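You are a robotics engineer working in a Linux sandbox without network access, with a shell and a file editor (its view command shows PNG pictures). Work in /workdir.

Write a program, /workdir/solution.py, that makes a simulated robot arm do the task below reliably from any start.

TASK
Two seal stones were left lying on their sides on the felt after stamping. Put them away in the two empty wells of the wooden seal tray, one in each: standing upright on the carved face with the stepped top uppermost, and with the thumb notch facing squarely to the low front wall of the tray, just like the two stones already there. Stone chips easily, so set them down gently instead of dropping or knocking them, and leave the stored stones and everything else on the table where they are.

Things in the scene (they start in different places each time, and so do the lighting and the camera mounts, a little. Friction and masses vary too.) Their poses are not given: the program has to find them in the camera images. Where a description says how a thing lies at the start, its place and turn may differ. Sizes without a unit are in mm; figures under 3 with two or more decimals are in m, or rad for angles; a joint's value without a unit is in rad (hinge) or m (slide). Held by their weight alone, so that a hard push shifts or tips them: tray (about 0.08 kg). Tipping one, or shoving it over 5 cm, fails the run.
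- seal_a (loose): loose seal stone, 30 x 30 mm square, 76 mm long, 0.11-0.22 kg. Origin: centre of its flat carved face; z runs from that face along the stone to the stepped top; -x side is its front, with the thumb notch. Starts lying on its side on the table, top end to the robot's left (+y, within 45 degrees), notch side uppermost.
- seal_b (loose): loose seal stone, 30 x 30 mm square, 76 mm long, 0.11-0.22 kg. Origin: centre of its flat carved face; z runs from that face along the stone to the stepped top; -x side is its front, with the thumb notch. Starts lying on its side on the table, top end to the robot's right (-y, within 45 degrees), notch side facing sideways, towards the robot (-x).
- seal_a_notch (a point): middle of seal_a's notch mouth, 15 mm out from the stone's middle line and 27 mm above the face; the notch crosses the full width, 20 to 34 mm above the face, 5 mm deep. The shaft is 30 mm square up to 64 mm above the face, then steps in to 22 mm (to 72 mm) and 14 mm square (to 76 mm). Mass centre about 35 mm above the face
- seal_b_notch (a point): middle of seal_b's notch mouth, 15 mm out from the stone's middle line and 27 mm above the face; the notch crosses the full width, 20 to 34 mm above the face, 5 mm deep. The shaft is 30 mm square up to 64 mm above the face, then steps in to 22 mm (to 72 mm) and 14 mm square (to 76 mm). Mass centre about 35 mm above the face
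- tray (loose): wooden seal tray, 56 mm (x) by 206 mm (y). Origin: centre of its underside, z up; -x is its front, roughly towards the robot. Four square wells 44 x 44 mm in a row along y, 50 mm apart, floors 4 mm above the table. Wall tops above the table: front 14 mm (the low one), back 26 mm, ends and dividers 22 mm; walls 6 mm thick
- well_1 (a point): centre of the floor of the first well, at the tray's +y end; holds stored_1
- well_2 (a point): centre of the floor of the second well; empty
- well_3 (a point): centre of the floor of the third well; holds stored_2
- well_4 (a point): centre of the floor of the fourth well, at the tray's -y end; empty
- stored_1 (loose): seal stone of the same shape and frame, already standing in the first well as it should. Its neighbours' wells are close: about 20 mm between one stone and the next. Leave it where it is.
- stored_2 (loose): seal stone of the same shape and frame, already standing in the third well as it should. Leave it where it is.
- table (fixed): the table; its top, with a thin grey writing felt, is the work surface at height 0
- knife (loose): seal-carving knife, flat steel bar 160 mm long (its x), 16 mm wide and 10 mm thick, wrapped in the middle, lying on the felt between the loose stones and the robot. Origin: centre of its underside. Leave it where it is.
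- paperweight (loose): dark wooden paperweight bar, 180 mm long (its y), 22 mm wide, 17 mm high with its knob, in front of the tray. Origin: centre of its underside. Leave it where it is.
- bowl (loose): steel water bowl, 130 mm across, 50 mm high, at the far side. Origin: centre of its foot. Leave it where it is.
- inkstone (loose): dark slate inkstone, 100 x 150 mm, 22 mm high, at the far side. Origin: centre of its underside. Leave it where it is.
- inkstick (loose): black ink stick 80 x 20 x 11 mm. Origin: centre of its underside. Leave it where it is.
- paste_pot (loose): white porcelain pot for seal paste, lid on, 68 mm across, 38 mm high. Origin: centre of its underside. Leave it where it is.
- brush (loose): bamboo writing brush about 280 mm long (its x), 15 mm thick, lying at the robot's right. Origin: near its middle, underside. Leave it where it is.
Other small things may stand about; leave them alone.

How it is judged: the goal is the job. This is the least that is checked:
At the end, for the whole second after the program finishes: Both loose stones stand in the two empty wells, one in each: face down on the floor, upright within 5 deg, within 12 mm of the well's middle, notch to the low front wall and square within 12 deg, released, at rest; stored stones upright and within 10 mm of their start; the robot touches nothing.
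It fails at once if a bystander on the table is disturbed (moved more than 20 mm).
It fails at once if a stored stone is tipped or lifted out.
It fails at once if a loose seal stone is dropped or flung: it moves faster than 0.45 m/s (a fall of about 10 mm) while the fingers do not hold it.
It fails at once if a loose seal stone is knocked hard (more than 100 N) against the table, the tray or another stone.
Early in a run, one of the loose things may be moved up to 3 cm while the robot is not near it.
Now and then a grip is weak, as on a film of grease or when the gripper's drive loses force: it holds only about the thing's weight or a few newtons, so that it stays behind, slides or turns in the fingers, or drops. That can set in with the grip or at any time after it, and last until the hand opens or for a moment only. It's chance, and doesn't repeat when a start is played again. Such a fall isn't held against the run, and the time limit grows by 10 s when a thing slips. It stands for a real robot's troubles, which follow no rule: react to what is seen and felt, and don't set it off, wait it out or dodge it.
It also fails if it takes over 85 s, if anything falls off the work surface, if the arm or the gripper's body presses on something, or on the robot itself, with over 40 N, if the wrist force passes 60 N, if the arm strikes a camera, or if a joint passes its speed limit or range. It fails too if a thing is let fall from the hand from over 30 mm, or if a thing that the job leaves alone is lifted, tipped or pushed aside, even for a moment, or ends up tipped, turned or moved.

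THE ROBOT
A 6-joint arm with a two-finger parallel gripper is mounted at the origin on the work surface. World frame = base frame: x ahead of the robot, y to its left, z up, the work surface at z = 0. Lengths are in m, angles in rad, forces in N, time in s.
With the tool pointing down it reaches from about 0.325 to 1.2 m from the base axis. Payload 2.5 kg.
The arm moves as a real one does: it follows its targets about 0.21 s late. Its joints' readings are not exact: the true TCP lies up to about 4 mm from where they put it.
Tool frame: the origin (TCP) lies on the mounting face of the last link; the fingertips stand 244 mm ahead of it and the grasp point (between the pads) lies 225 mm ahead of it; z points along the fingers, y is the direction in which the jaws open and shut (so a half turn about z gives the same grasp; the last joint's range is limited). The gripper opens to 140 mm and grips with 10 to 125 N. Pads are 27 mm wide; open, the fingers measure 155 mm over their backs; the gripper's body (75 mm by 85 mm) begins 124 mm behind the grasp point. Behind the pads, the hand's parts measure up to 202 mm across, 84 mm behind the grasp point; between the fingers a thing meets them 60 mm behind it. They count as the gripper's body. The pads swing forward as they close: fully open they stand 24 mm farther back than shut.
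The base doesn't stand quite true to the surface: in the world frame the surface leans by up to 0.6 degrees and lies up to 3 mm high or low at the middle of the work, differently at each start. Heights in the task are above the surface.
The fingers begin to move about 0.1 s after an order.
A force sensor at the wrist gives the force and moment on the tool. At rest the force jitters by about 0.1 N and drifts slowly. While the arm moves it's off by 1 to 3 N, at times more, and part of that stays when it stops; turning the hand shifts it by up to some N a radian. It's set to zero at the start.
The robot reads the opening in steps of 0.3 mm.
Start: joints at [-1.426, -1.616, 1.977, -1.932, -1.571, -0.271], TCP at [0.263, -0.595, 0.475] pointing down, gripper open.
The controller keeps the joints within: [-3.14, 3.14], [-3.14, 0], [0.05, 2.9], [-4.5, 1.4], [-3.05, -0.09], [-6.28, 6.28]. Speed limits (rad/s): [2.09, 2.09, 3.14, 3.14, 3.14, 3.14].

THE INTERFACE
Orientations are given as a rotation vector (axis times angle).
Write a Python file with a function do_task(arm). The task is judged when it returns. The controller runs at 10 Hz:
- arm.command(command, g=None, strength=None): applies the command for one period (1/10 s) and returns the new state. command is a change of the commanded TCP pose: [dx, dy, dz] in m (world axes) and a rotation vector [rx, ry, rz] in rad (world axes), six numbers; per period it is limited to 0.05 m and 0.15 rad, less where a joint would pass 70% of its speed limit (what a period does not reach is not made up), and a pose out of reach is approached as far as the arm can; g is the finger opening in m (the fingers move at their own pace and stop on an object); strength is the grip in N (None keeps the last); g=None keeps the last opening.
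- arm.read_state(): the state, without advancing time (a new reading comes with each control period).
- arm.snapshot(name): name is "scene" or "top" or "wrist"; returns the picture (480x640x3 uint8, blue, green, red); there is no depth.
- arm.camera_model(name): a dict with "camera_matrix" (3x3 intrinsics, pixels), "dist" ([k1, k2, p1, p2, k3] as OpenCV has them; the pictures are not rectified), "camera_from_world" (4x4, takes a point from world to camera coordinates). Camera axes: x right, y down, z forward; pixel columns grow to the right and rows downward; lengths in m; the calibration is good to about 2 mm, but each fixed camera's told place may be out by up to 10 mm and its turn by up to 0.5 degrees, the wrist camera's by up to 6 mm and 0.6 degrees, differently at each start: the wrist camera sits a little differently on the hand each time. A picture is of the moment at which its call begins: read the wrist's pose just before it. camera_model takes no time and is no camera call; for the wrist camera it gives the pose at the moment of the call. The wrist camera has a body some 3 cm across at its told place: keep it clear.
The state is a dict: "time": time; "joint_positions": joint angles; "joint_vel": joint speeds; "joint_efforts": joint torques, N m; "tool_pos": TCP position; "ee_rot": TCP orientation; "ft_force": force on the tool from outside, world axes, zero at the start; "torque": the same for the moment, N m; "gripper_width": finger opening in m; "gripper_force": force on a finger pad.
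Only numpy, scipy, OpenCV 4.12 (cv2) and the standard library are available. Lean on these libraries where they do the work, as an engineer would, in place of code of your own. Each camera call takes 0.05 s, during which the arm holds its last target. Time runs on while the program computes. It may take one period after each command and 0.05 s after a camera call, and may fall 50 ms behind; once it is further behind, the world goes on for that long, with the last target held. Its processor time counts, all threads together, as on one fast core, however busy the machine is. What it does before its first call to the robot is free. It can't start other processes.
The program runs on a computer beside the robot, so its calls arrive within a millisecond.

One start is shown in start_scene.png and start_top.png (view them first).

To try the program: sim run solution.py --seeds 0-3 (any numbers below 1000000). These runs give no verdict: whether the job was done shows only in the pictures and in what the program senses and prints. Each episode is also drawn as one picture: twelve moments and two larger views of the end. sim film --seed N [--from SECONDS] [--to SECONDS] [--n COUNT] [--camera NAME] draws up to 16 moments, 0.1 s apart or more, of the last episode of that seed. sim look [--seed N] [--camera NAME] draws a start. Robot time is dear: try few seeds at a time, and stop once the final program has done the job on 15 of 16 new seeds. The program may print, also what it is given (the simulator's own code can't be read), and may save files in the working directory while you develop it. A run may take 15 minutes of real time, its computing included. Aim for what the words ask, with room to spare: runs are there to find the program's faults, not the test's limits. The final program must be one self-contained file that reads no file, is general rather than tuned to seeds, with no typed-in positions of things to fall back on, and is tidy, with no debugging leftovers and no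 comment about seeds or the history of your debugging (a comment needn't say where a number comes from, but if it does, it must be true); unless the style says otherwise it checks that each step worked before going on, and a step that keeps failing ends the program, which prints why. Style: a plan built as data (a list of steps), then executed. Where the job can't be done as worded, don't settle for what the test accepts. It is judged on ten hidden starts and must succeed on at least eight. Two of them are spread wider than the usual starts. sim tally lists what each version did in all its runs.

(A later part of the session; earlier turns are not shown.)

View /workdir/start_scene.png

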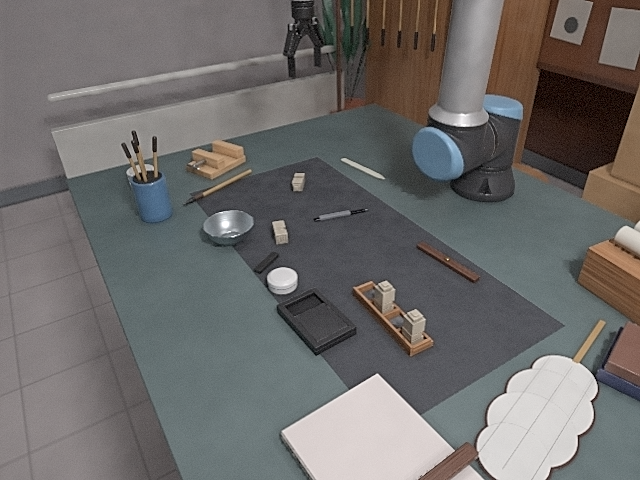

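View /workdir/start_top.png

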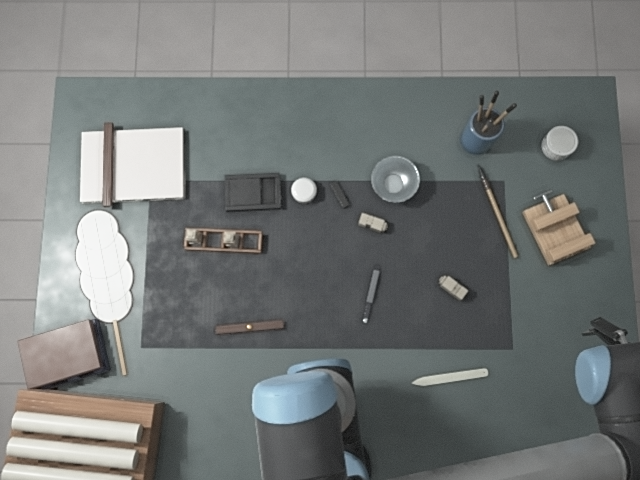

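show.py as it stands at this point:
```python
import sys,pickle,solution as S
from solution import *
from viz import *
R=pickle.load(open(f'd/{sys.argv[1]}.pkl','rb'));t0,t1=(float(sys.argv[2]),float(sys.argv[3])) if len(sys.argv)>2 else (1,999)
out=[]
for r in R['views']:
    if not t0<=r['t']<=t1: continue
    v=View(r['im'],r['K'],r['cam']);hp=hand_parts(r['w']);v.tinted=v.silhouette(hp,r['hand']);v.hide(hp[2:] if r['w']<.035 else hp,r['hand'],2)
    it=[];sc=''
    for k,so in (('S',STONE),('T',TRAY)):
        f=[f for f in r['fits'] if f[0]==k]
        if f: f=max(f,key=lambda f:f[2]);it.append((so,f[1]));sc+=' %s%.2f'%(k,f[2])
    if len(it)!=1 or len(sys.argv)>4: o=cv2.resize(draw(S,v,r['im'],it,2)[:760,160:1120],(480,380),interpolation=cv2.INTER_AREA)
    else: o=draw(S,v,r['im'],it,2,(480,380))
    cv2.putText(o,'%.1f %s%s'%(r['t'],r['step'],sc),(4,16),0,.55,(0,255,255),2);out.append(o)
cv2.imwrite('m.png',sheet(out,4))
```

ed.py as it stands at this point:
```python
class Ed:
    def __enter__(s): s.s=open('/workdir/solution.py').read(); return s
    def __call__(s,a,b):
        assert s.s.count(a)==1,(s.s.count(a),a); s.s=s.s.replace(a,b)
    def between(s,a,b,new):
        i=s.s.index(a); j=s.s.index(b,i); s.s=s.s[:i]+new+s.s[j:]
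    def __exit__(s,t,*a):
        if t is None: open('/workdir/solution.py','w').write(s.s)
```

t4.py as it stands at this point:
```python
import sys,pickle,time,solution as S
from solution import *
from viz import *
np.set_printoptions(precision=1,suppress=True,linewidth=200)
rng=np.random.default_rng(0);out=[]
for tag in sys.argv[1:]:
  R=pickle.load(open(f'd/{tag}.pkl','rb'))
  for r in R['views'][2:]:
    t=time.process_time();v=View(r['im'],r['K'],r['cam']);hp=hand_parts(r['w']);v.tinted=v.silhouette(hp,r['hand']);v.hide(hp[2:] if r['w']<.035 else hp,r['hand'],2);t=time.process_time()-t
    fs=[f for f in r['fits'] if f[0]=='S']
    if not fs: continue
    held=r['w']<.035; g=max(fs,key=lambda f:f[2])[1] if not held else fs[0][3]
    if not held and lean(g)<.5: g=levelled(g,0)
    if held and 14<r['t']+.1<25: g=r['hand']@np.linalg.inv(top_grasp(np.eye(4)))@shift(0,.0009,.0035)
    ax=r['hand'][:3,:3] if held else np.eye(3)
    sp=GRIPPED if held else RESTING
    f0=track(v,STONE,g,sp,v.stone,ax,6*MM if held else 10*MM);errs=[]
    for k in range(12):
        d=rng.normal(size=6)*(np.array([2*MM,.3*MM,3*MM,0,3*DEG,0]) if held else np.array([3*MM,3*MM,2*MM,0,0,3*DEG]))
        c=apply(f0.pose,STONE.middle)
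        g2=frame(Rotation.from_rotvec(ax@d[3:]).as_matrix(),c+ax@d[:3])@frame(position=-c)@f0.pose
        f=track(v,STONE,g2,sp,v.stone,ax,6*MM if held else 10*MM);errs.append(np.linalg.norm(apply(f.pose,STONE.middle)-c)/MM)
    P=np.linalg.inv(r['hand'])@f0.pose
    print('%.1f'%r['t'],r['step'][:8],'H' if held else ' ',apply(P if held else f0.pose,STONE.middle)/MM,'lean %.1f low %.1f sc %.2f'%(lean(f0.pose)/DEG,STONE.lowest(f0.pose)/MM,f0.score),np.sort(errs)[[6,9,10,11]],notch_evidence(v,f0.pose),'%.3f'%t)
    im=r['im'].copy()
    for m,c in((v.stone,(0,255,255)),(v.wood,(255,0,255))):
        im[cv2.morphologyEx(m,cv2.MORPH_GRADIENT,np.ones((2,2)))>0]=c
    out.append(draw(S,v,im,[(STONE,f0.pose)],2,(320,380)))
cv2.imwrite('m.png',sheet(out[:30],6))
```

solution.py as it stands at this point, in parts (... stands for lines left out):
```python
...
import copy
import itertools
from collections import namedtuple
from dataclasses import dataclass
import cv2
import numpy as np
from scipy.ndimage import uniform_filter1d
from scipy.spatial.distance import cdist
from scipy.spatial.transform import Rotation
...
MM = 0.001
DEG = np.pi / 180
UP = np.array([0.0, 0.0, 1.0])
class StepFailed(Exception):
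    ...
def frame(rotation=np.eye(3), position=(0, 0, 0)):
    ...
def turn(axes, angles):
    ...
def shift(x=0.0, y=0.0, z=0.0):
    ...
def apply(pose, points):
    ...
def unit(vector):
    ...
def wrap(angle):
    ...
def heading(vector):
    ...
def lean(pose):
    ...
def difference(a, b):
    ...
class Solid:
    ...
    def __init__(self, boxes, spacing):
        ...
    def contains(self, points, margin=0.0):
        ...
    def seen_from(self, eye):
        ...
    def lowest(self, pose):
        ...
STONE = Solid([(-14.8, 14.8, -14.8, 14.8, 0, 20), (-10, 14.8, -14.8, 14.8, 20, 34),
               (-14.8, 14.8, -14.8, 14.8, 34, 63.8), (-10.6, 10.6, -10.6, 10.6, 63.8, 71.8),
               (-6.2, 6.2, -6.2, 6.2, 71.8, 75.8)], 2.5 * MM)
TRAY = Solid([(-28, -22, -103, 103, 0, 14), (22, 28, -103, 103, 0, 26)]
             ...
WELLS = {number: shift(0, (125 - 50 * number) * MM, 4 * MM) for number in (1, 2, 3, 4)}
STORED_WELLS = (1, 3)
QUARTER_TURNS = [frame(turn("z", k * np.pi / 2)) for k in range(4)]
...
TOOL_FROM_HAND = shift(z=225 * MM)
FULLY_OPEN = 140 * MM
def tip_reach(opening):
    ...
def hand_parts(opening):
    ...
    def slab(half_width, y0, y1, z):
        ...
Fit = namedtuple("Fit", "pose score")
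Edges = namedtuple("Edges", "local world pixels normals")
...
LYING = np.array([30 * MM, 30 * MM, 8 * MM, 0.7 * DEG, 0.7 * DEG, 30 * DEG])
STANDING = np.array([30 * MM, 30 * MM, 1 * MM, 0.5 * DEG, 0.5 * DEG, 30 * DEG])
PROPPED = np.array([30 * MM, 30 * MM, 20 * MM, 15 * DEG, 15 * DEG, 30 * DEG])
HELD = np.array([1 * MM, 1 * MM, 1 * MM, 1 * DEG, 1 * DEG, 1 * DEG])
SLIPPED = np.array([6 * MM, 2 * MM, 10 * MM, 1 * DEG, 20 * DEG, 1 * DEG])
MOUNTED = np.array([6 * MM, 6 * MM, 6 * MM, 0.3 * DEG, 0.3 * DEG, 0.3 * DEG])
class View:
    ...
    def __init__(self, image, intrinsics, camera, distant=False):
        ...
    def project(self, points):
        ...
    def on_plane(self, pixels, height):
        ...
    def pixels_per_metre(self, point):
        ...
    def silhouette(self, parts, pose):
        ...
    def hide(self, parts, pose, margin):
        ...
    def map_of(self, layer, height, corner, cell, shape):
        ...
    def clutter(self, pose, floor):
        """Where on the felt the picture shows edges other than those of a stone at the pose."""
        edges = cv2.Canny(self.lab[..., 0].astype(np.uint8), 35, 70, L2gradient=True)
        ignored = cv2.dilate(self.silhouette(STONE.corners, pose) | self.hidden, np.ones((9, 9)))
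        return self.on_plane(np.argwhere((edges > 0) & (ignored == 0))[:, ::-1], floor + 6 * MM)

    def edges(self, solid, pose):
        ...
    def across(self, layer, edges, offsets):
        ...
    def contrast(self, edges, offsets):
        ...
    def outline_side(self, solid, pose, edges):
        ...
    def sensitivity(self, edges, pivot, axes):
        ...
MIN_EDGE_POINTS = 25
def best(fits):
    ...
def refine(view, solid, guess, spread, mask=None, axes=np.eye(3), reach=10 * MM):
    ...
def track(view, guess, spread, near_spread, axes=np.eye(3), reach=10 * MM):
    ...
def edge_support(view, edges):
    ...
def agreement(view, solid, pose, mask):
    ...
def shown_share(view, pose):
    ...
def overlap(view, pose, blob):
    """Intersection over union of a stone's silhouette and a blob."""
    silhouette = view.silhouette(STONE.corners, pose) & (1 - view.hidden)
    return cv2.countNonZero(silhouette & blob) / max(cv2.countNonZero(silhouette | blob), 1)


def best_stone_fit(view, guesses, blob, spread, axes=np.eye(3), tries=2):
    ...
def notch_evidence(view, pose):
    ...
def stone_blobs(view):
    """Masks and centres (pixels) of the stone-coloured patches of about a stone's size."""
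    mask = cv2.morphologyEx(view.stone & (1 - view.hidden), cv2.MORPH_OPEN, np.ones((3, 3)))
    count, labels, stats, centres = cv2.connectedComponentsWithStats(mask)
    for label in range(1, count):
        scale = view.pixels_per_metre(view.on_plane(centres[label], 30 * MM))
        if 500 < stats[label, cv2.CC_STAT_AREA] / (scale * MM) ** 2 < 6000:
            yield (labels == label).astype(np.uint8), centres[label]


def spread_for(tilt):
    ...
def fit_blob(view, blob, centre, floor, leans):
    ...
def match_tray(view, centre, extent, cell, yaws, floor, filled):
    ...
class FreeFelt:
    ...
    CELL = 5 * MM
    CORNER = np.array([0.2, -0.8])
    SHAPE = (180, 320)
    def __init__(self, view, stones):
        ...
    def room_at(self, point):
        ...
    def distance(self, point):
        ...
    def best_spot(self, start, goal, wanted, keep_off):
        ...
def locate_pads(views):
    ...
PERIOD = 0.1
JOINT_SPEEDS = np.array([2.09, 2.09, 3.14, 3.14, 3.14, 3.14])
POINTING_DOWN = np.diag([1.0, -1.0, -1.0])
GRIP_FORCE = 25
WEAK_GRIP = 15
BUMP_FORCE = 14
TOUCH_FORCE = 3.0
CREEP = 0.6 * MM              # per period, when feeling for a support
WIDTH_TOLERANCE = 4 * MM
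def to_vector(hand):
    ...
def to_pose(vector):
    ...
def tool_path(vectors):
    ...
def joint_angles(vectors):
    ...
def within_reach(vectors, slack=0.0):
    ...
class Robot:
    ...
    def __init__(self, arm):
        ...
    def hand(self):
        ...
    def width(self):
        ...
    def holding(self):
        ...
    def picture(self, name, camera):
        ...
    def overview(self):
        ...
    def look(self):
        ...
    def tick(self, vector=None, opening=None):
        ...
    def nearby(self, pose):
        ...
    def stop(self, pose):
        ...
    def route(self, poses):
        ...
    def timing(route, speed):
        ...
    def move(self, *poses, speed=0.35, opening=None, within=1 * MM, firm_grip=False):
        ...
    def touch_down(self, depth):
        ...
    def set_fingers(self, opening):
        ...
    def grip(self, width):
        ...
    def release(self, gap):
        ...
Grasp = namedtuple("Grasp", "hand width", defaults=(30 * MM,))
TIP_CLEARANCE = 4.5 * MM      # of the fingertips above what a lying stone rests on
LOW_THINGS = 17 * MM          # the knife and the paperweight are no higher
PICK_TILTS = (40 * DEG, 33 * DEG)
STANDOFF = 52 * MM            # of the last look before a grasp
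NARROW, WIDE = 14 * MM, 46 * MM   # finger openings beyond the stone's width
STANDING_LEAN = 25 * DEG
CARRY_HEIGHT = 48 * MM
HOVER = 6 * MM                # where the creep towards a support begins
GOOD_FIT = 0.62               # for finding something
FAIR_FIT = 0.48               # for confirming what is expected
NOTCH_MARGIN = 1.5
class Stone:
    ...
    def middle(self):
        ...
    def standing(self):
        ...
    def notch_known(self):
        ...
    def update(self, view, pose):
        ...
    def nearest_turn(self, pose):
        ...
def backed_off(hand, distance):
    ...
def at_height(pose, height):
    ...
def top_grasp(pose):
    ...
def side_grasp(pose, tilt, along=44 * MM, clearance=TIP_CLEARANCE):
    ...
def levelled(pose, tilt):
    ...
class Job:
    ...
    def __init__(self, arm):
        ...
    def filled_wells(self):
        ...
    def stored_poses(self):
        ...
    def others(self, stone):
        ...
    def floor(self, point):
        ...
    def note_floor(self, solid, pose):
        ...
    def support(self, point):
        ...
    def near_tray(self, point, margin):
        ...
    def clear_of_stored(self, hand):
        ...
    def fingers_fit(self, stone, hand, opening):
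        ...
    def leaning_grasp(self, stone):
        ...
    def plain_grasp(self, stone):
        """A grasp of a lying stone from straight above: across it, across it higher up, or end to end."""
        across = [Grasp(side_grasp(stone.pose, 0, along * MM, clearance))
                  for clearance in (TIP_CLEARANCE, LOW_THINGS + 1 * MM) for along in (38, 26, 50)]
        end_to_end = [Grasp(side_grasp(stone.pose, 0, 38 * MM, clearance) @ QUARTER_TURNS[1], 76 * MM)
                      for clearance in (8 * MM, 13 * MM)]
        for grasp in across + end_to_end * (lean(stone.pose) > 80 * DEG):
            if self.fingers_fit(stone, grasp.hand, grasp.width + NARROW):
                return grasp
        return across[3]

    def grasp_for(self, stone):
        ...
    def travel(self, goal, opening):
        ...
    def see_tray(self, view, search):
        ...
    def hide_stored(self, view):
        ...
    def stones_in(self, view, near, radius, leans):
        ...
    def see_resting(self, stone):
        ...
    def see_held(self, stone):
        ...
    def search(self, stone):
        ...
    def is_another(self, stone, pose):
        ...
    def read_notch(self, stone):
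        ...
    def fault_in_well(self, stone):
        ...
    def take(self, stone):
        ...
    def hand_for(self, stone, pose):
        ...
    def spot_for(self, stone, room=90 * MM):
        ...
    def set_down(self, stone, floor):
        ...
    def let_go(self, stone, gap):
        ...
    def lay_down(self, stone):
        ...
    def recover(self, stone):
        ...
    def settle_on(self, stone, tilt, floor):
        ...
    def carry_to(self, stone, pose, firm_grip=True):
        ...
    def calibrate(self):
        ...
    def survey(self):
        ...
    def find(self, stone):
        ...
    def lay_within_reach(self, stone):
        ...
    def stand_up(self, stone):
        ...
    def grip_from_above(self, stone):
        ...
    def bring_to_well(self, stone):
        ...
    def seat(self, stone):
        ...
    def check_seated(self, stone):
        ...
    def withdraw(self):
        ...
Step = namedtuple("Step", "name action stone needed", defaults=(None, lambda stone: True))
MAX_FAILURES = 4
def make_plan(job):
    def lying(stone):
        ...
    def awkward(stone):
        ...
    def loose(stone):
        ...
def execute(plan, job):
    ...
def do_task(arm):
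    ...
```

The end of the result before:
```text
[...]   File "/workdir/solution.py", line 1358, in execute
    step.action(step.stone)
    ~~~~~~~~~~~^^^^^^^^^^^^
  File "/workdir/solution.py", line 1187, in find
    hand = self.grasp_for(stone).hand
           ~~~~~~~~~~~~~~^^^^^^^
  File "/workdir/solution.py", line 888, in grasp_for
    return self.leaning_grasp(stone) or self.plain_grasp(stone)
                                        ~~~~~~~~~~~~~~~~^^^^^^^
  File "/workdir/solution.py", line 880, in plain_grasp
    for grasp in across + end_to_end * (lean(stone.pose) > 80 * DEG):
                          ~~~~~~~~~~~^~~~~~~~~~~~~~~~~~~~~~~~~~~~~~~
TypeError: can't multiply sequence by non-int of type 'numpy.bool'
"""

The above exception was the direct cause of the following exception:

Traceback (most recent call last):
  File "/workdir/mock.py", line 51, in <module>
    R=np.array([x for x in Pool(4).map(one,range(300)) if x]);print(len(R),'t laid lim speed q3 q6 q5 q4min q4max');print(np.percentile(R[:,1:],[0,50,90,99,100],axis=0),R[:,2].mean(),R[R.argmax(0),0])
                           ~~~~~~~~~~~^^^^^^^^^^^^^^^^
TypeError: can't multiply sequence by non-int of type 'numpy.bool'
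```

```bash
cd /workdir; wc solution.py; grep -n "^def \|^class \|    def " solution.py | awk -F'[ (]+' '{print}' | cut -c1-60 | column -c 200; cat d/8338_23299.txt; grep -A8 INJECT d/4197_23329.txt
```

```text
 1378  7898 66590 solution.py
  0.0 calibrate
  0.0   mount [  66.     4.6 -201.2] sc 0.58
  0.0 survey
  0.0   survey [562. 242.] -10 [(array([603.4,   9.9]), -70), (array([ 604.2, -280.2]), 104)]
  0.0 find
  3.6   rest [621.1  17.8  11.2] lean 90.1 low -3.7 sc 0.94 d 18.2 a 2.3 [ 2.   0.  -1.9 -3.5]
  3.6 take
  4.6   rest [621.   18.7  12. ] lean 89.9 low -2.9 sc 0.96 d 1.1 a 0.3 [ 4.   0.  -3.8 -7.2]
  7.0   held [-3.2 -0.1 14.3] pitch -49.6 lean 89.6 low 17.3 sc 0.89  [  6.    0.   -5.8 -11.1]
  7.0 stand_up
  7.7 INJECT
  8.7   FAILED the stone slid out of the fingers
  8.7 recover
  9.4 find
  9.4 search
 10.2   tray [556.9 239.7  -3. ] [-9.3 -0.   0. ] sc 0.80 True
 11.2   rest [624.1  15.3  11.2] lean 90.0 low -3.6 sc 0.94 d 1.5 a 0.2 [ 4.   0.  -3.6 -6.4]
 11.2 lay_within_reach
 11.2 take
  8.0 INJECT
  8.8   held [25.  -0.3 30.9] pitch -70.2 lean 20.8 low -8.2 sc 0.68 SLIP [ 8.   0.  -2.8 -0.9]
  9.2   touch True z 71.5 F [10.3 10.3 10.3 10.8 13.9 15.9] low [-8.3]
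  9.6 grip_from_above
  9.6 take
 10.9   rest [613.6  91.8  32.5] lean 0.1 low -5.4 sc 0.95 d 6.6 a 0.5 [ 8.   0.  -2.8 -0.9]
 13.4   held [-0.1 -0.3 17.8] pitch -0.2 lean 0.3 low 14.8 sc 0.97  [ 8.   0.  -2.8 -0.9]
 13.4 bring_to_well
 14.7   held [-0.1 -0.3 17.9] pitch -0.2 lean 0.0 low 42.3 sc 0.97  [ 8.   0.  -2.8 -0.9]
bash: column: command not found
```

```bash
cd /workdir; grep -n "^def \|^class \|^    def " solution.py | sed 's/ *def //; s/(.*//' | tr '\n' ' '; python3 show.py 8338_23299 9 12; cp m.png m2.png; python3 show.py 4197_23329 6 11; python3 -c "
import cv2,numpy as np;cv2.imwrite('m.png',np.vstack([cv2.imread('m2.png'),cv2.imread('m.png')]))"
```

View /workdir/m.png

```text
25:class StepFailed 31:frame 37:turn 41:shift 45:apply 49:unit 53:wrap 57:heading 61:lean 66:difference 72:class Solid: 75:__init__ 93:contains 97:seen_from 105:lowest 124:tip_reach 129:hand_parts 133:slab 158:class View: 161:__init__ 184:project 188:on_plane 195:pixels_per_metre 198:silhouette 204:hide 208:map_of 214:clutter 220:edges 233:across 239:contrast 245:outline_side 250:sensitivity 261:best 265:refine 301:track 309:edge_support 316:agreement 330:shown_share 336:overlap 342:best_stone_fit 348:notch_evidence 374:stone_blobs 384:spread_for 391:fit_blob 409:match_tray 432:class FreeFelt: 439:__init__ 452:room_at 455:distance 458:best_spot 469:locate_pads 501:to_vector 506:to_pose 510:tool_path 516:joint_angles 537:within_reach 544:class Robot: 547:__init__ 562:hand 567:width 571:holding 574:picture 580:overview 583:look 592:tick 600:nearby 606:stop 616:route 630:timing 640:move 676:touch_down 688:set_fingers 697:grip 703:release 727:class Stone: 741:middle 745:standing 749:notch_known 752:update 759:nearest_turn 765:backed_off 769:at_height 773:top_grasp 778:side_grasp 791:levelled 798:class Job: 801:__init__ 811:filled_wells 814:stored_poses 817:others 820:floor 825:note_floor 832:support 836:near_tray 840:clear_of_stored 850:fingers_fit 864:leaning_grasp 874:plain_grasp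 885:grasp_for 890:travel 903:see_tray 921:hide_stored 925:stones_in 939:see_resting 957:see_held 977:search 1005:is_another 1009:read_notch 1021:fault_in_well 1032:take 1057:hand_for 1060:spot_for 1066:set_down 1088:let_go 1092:lay_down 1108:recover 1126:settle_on 1140:carry_to 1155:calibrate 1166:survey 1180:find 1197:lay_within_reach 1217:stand_up 1250:grip_from_above 1254:bring_to_well 1275:seat 1299:check_seated 1314:withdraw 1324:make_plan 1325:lying 1328:awkward 1331:loose 1347:execute 1376:do_task
```

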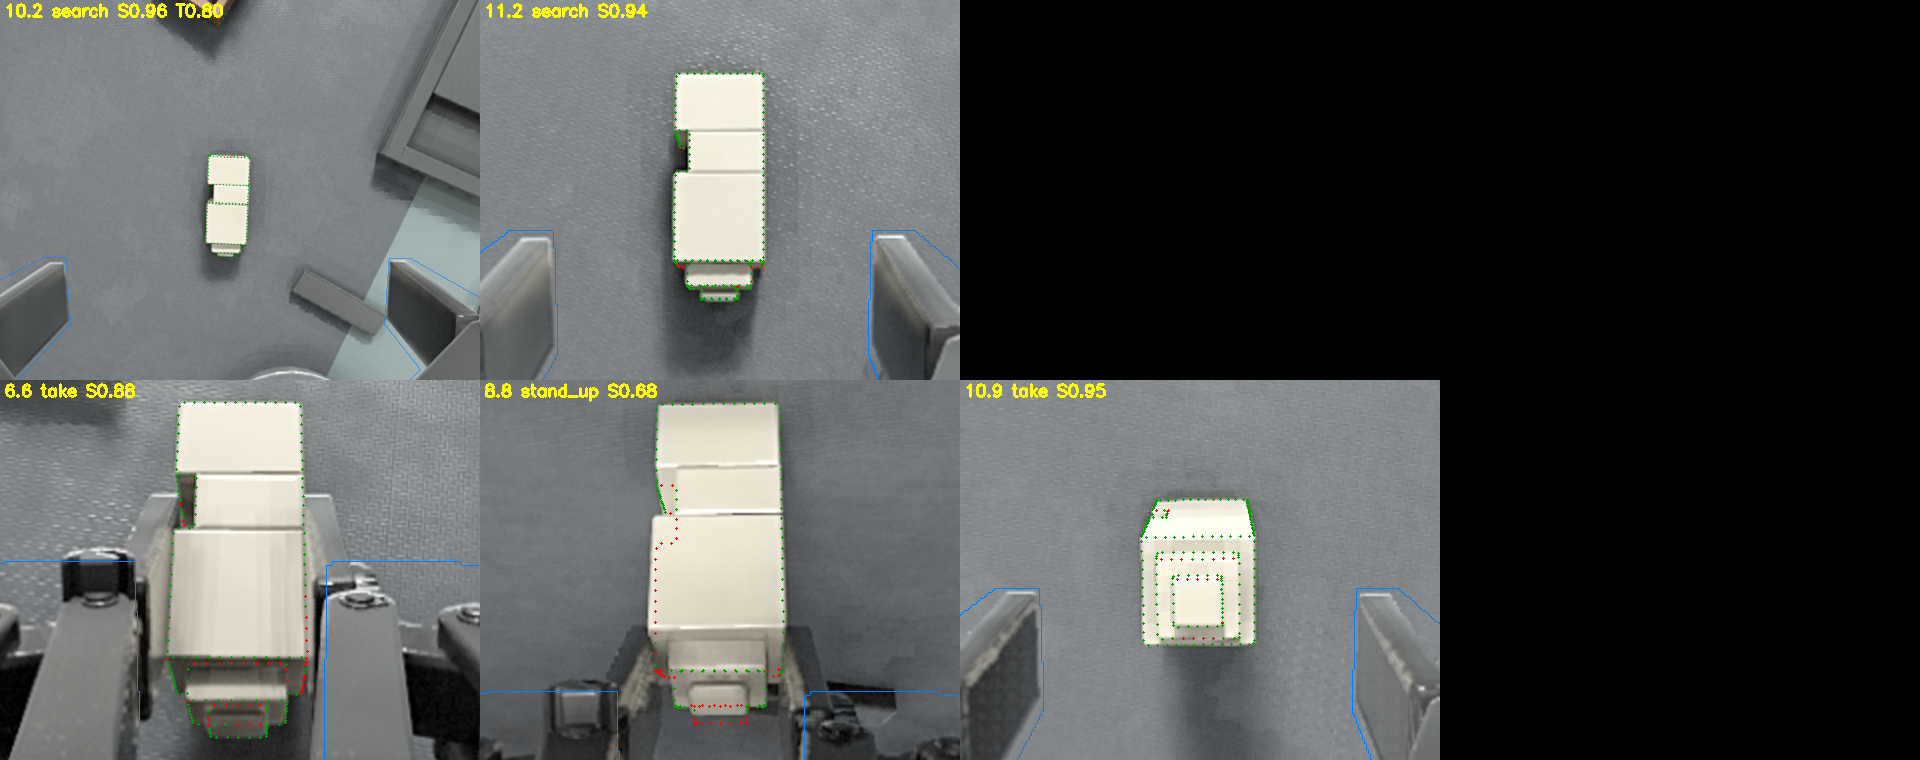

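```bash
cd /workdir; python3 - <<'E'
from ed import Ed
with Ed() as rep:
    rep("        for grasp in across + end_to_end * (lean(stone.pose) > 80 * DEG):","        for grasp in across + (end_to_end if lean(stone.pose) > 80 * DEG else []):")
    rep("cv2.Canny(self.lab[..., 0].astype(np.uint8), 35, 70, L2gradient=True)","cv2.Canny(self.lab[..., 0].astype(np.uint8), 80, 120, L2gradient=True) | self.wood")
    rep("shows edges other than those of a stone at the pose","shows wood, or sharp edges not of a stone at the pose")
    rep("& (1 - view.hidden)\n    return cv2.count","& (1 - (view.hidden | view.tinted))\n    return cv2.count")
E
cat > t6.py <<'E'
import sys,pickle,time,glob,solution as S
from solution import *
np.set_printoptions(precision=1,suppress=True,linewidth=200)
def mk(r):
    v=View(r['im'],r['K'],r['cam']);hp=hand_parts(r['w']);v.tinted=v.silhouette(hp,r['hand']);v.hide(hp[2:],r['hand'],2);return v
def held(r,before):
    j=Job.__new__(Job);j.robot=type('R',(),{'look':lambda _:mk(r),'hand':r['hand']})()
    st=Stone(2,notch_votes=np.array([99.,0,0,0]),in_hand=before)
    try: j.see_held(st)
    except StepFailed: return None
    return st.in_hand
def job(tag):
    rng=np.random.default_rng(1);res=[]
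    for r in pickle.load(open(f'd/{tag}.pkl','rb'))['views']:
        fs=[f for f in r['fits'] if f[0]=='S']
        if r['w']>.035 or not fs: continue
        f=max(fs,key=lambda f:f[2]);P=np.linalg.inv(r['hand'])@f[1]
        if f[2]<.7:
            t=time.process_time();Q=held(r,np.linalg.inv(r['hand'])@fs[0][3]);print(tag,r['t'],'lean',lean(r['hand']@Q)/DEG,STONE.lowest(r['hand']@Q)/MM,time.process_time()-t);continue
        for k in range(3):
            down=-r['hand'][2,:3]*rng.uniform(3,28)*MM;side=abs(P[0,2])>.3
            D=frame(turn('y',rng.normal()*(25 if side else 5)*DEG),down)
            Q=held(r,np.linalg.inv(D)@P)
            e=(99,99) if Q is None else (np.linalg.norm(apply(Q,STONE.middle)-apply(P,STONE.middle))/MM,np.arccos(min(1,Q[:3,2]@P[:3,2]))/DEG)
            res.append((side,r['step']=='seat',*e))
    return res
from multiprocessing import Pool
R=np.array(sum(Pool(4).map(job,['4197_23329','5975_22994','1746_22988','4699_22993','1177_22979','3649_22667']),[]))
for n,m in (('side',R[:,0]==1),('top',(R[:,0]==0)&(R[:,1]==0)),('seat',R[:,1]==1)): print(n,m.sum(),np.percentile(R[m,2:],[50,75,90,97,100],axis=0).T)
E
export OPENBLAS_NUM_THREADS=1; python3 t6.py; python3 mock.py
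```

```text
4197_23329 8.7833 lean 20.789795893011128 -8.18984144328884 0.10392198700000005
side 87 [[ 0.5  0.9  1.8  3.2  5.5]
 [ 1.   3.2  6.  10.9 15.1]]
top 90 [[0.4 0.7 1.4 2.6 2.9]
 [0.1 0.1 0.3 0.7 1. ]]
seat 36 [[ 9.  17.2 20.  25.5 27. ]
 [ 3.3  7.5 10.7 30.  79. ]]
300 t laid lim speed q3 q6 q5 q4min q4max
[[29.2   0.    0.87  0.43  2.21  1.72  0.57 -3.76 -1.91]
 [33.7   0.    0.89  0.57  2.59  5.05  0.83 -3.12 -1.51]
 [39.11  1.    0.9   0.58  2.7   5.59  0.87 -2.6  -1.27]
 [43.81  2.    0.9   0.59  2.73  6.    0.87 -2.42 -1.18]
 [45.6   2.    0.9   0.59  2.74  6.08  0.87 -2.35 -1.16]] 0.21 [299. 218.  16. 244.  93.  33. 164.  89. 213.  72.]
```

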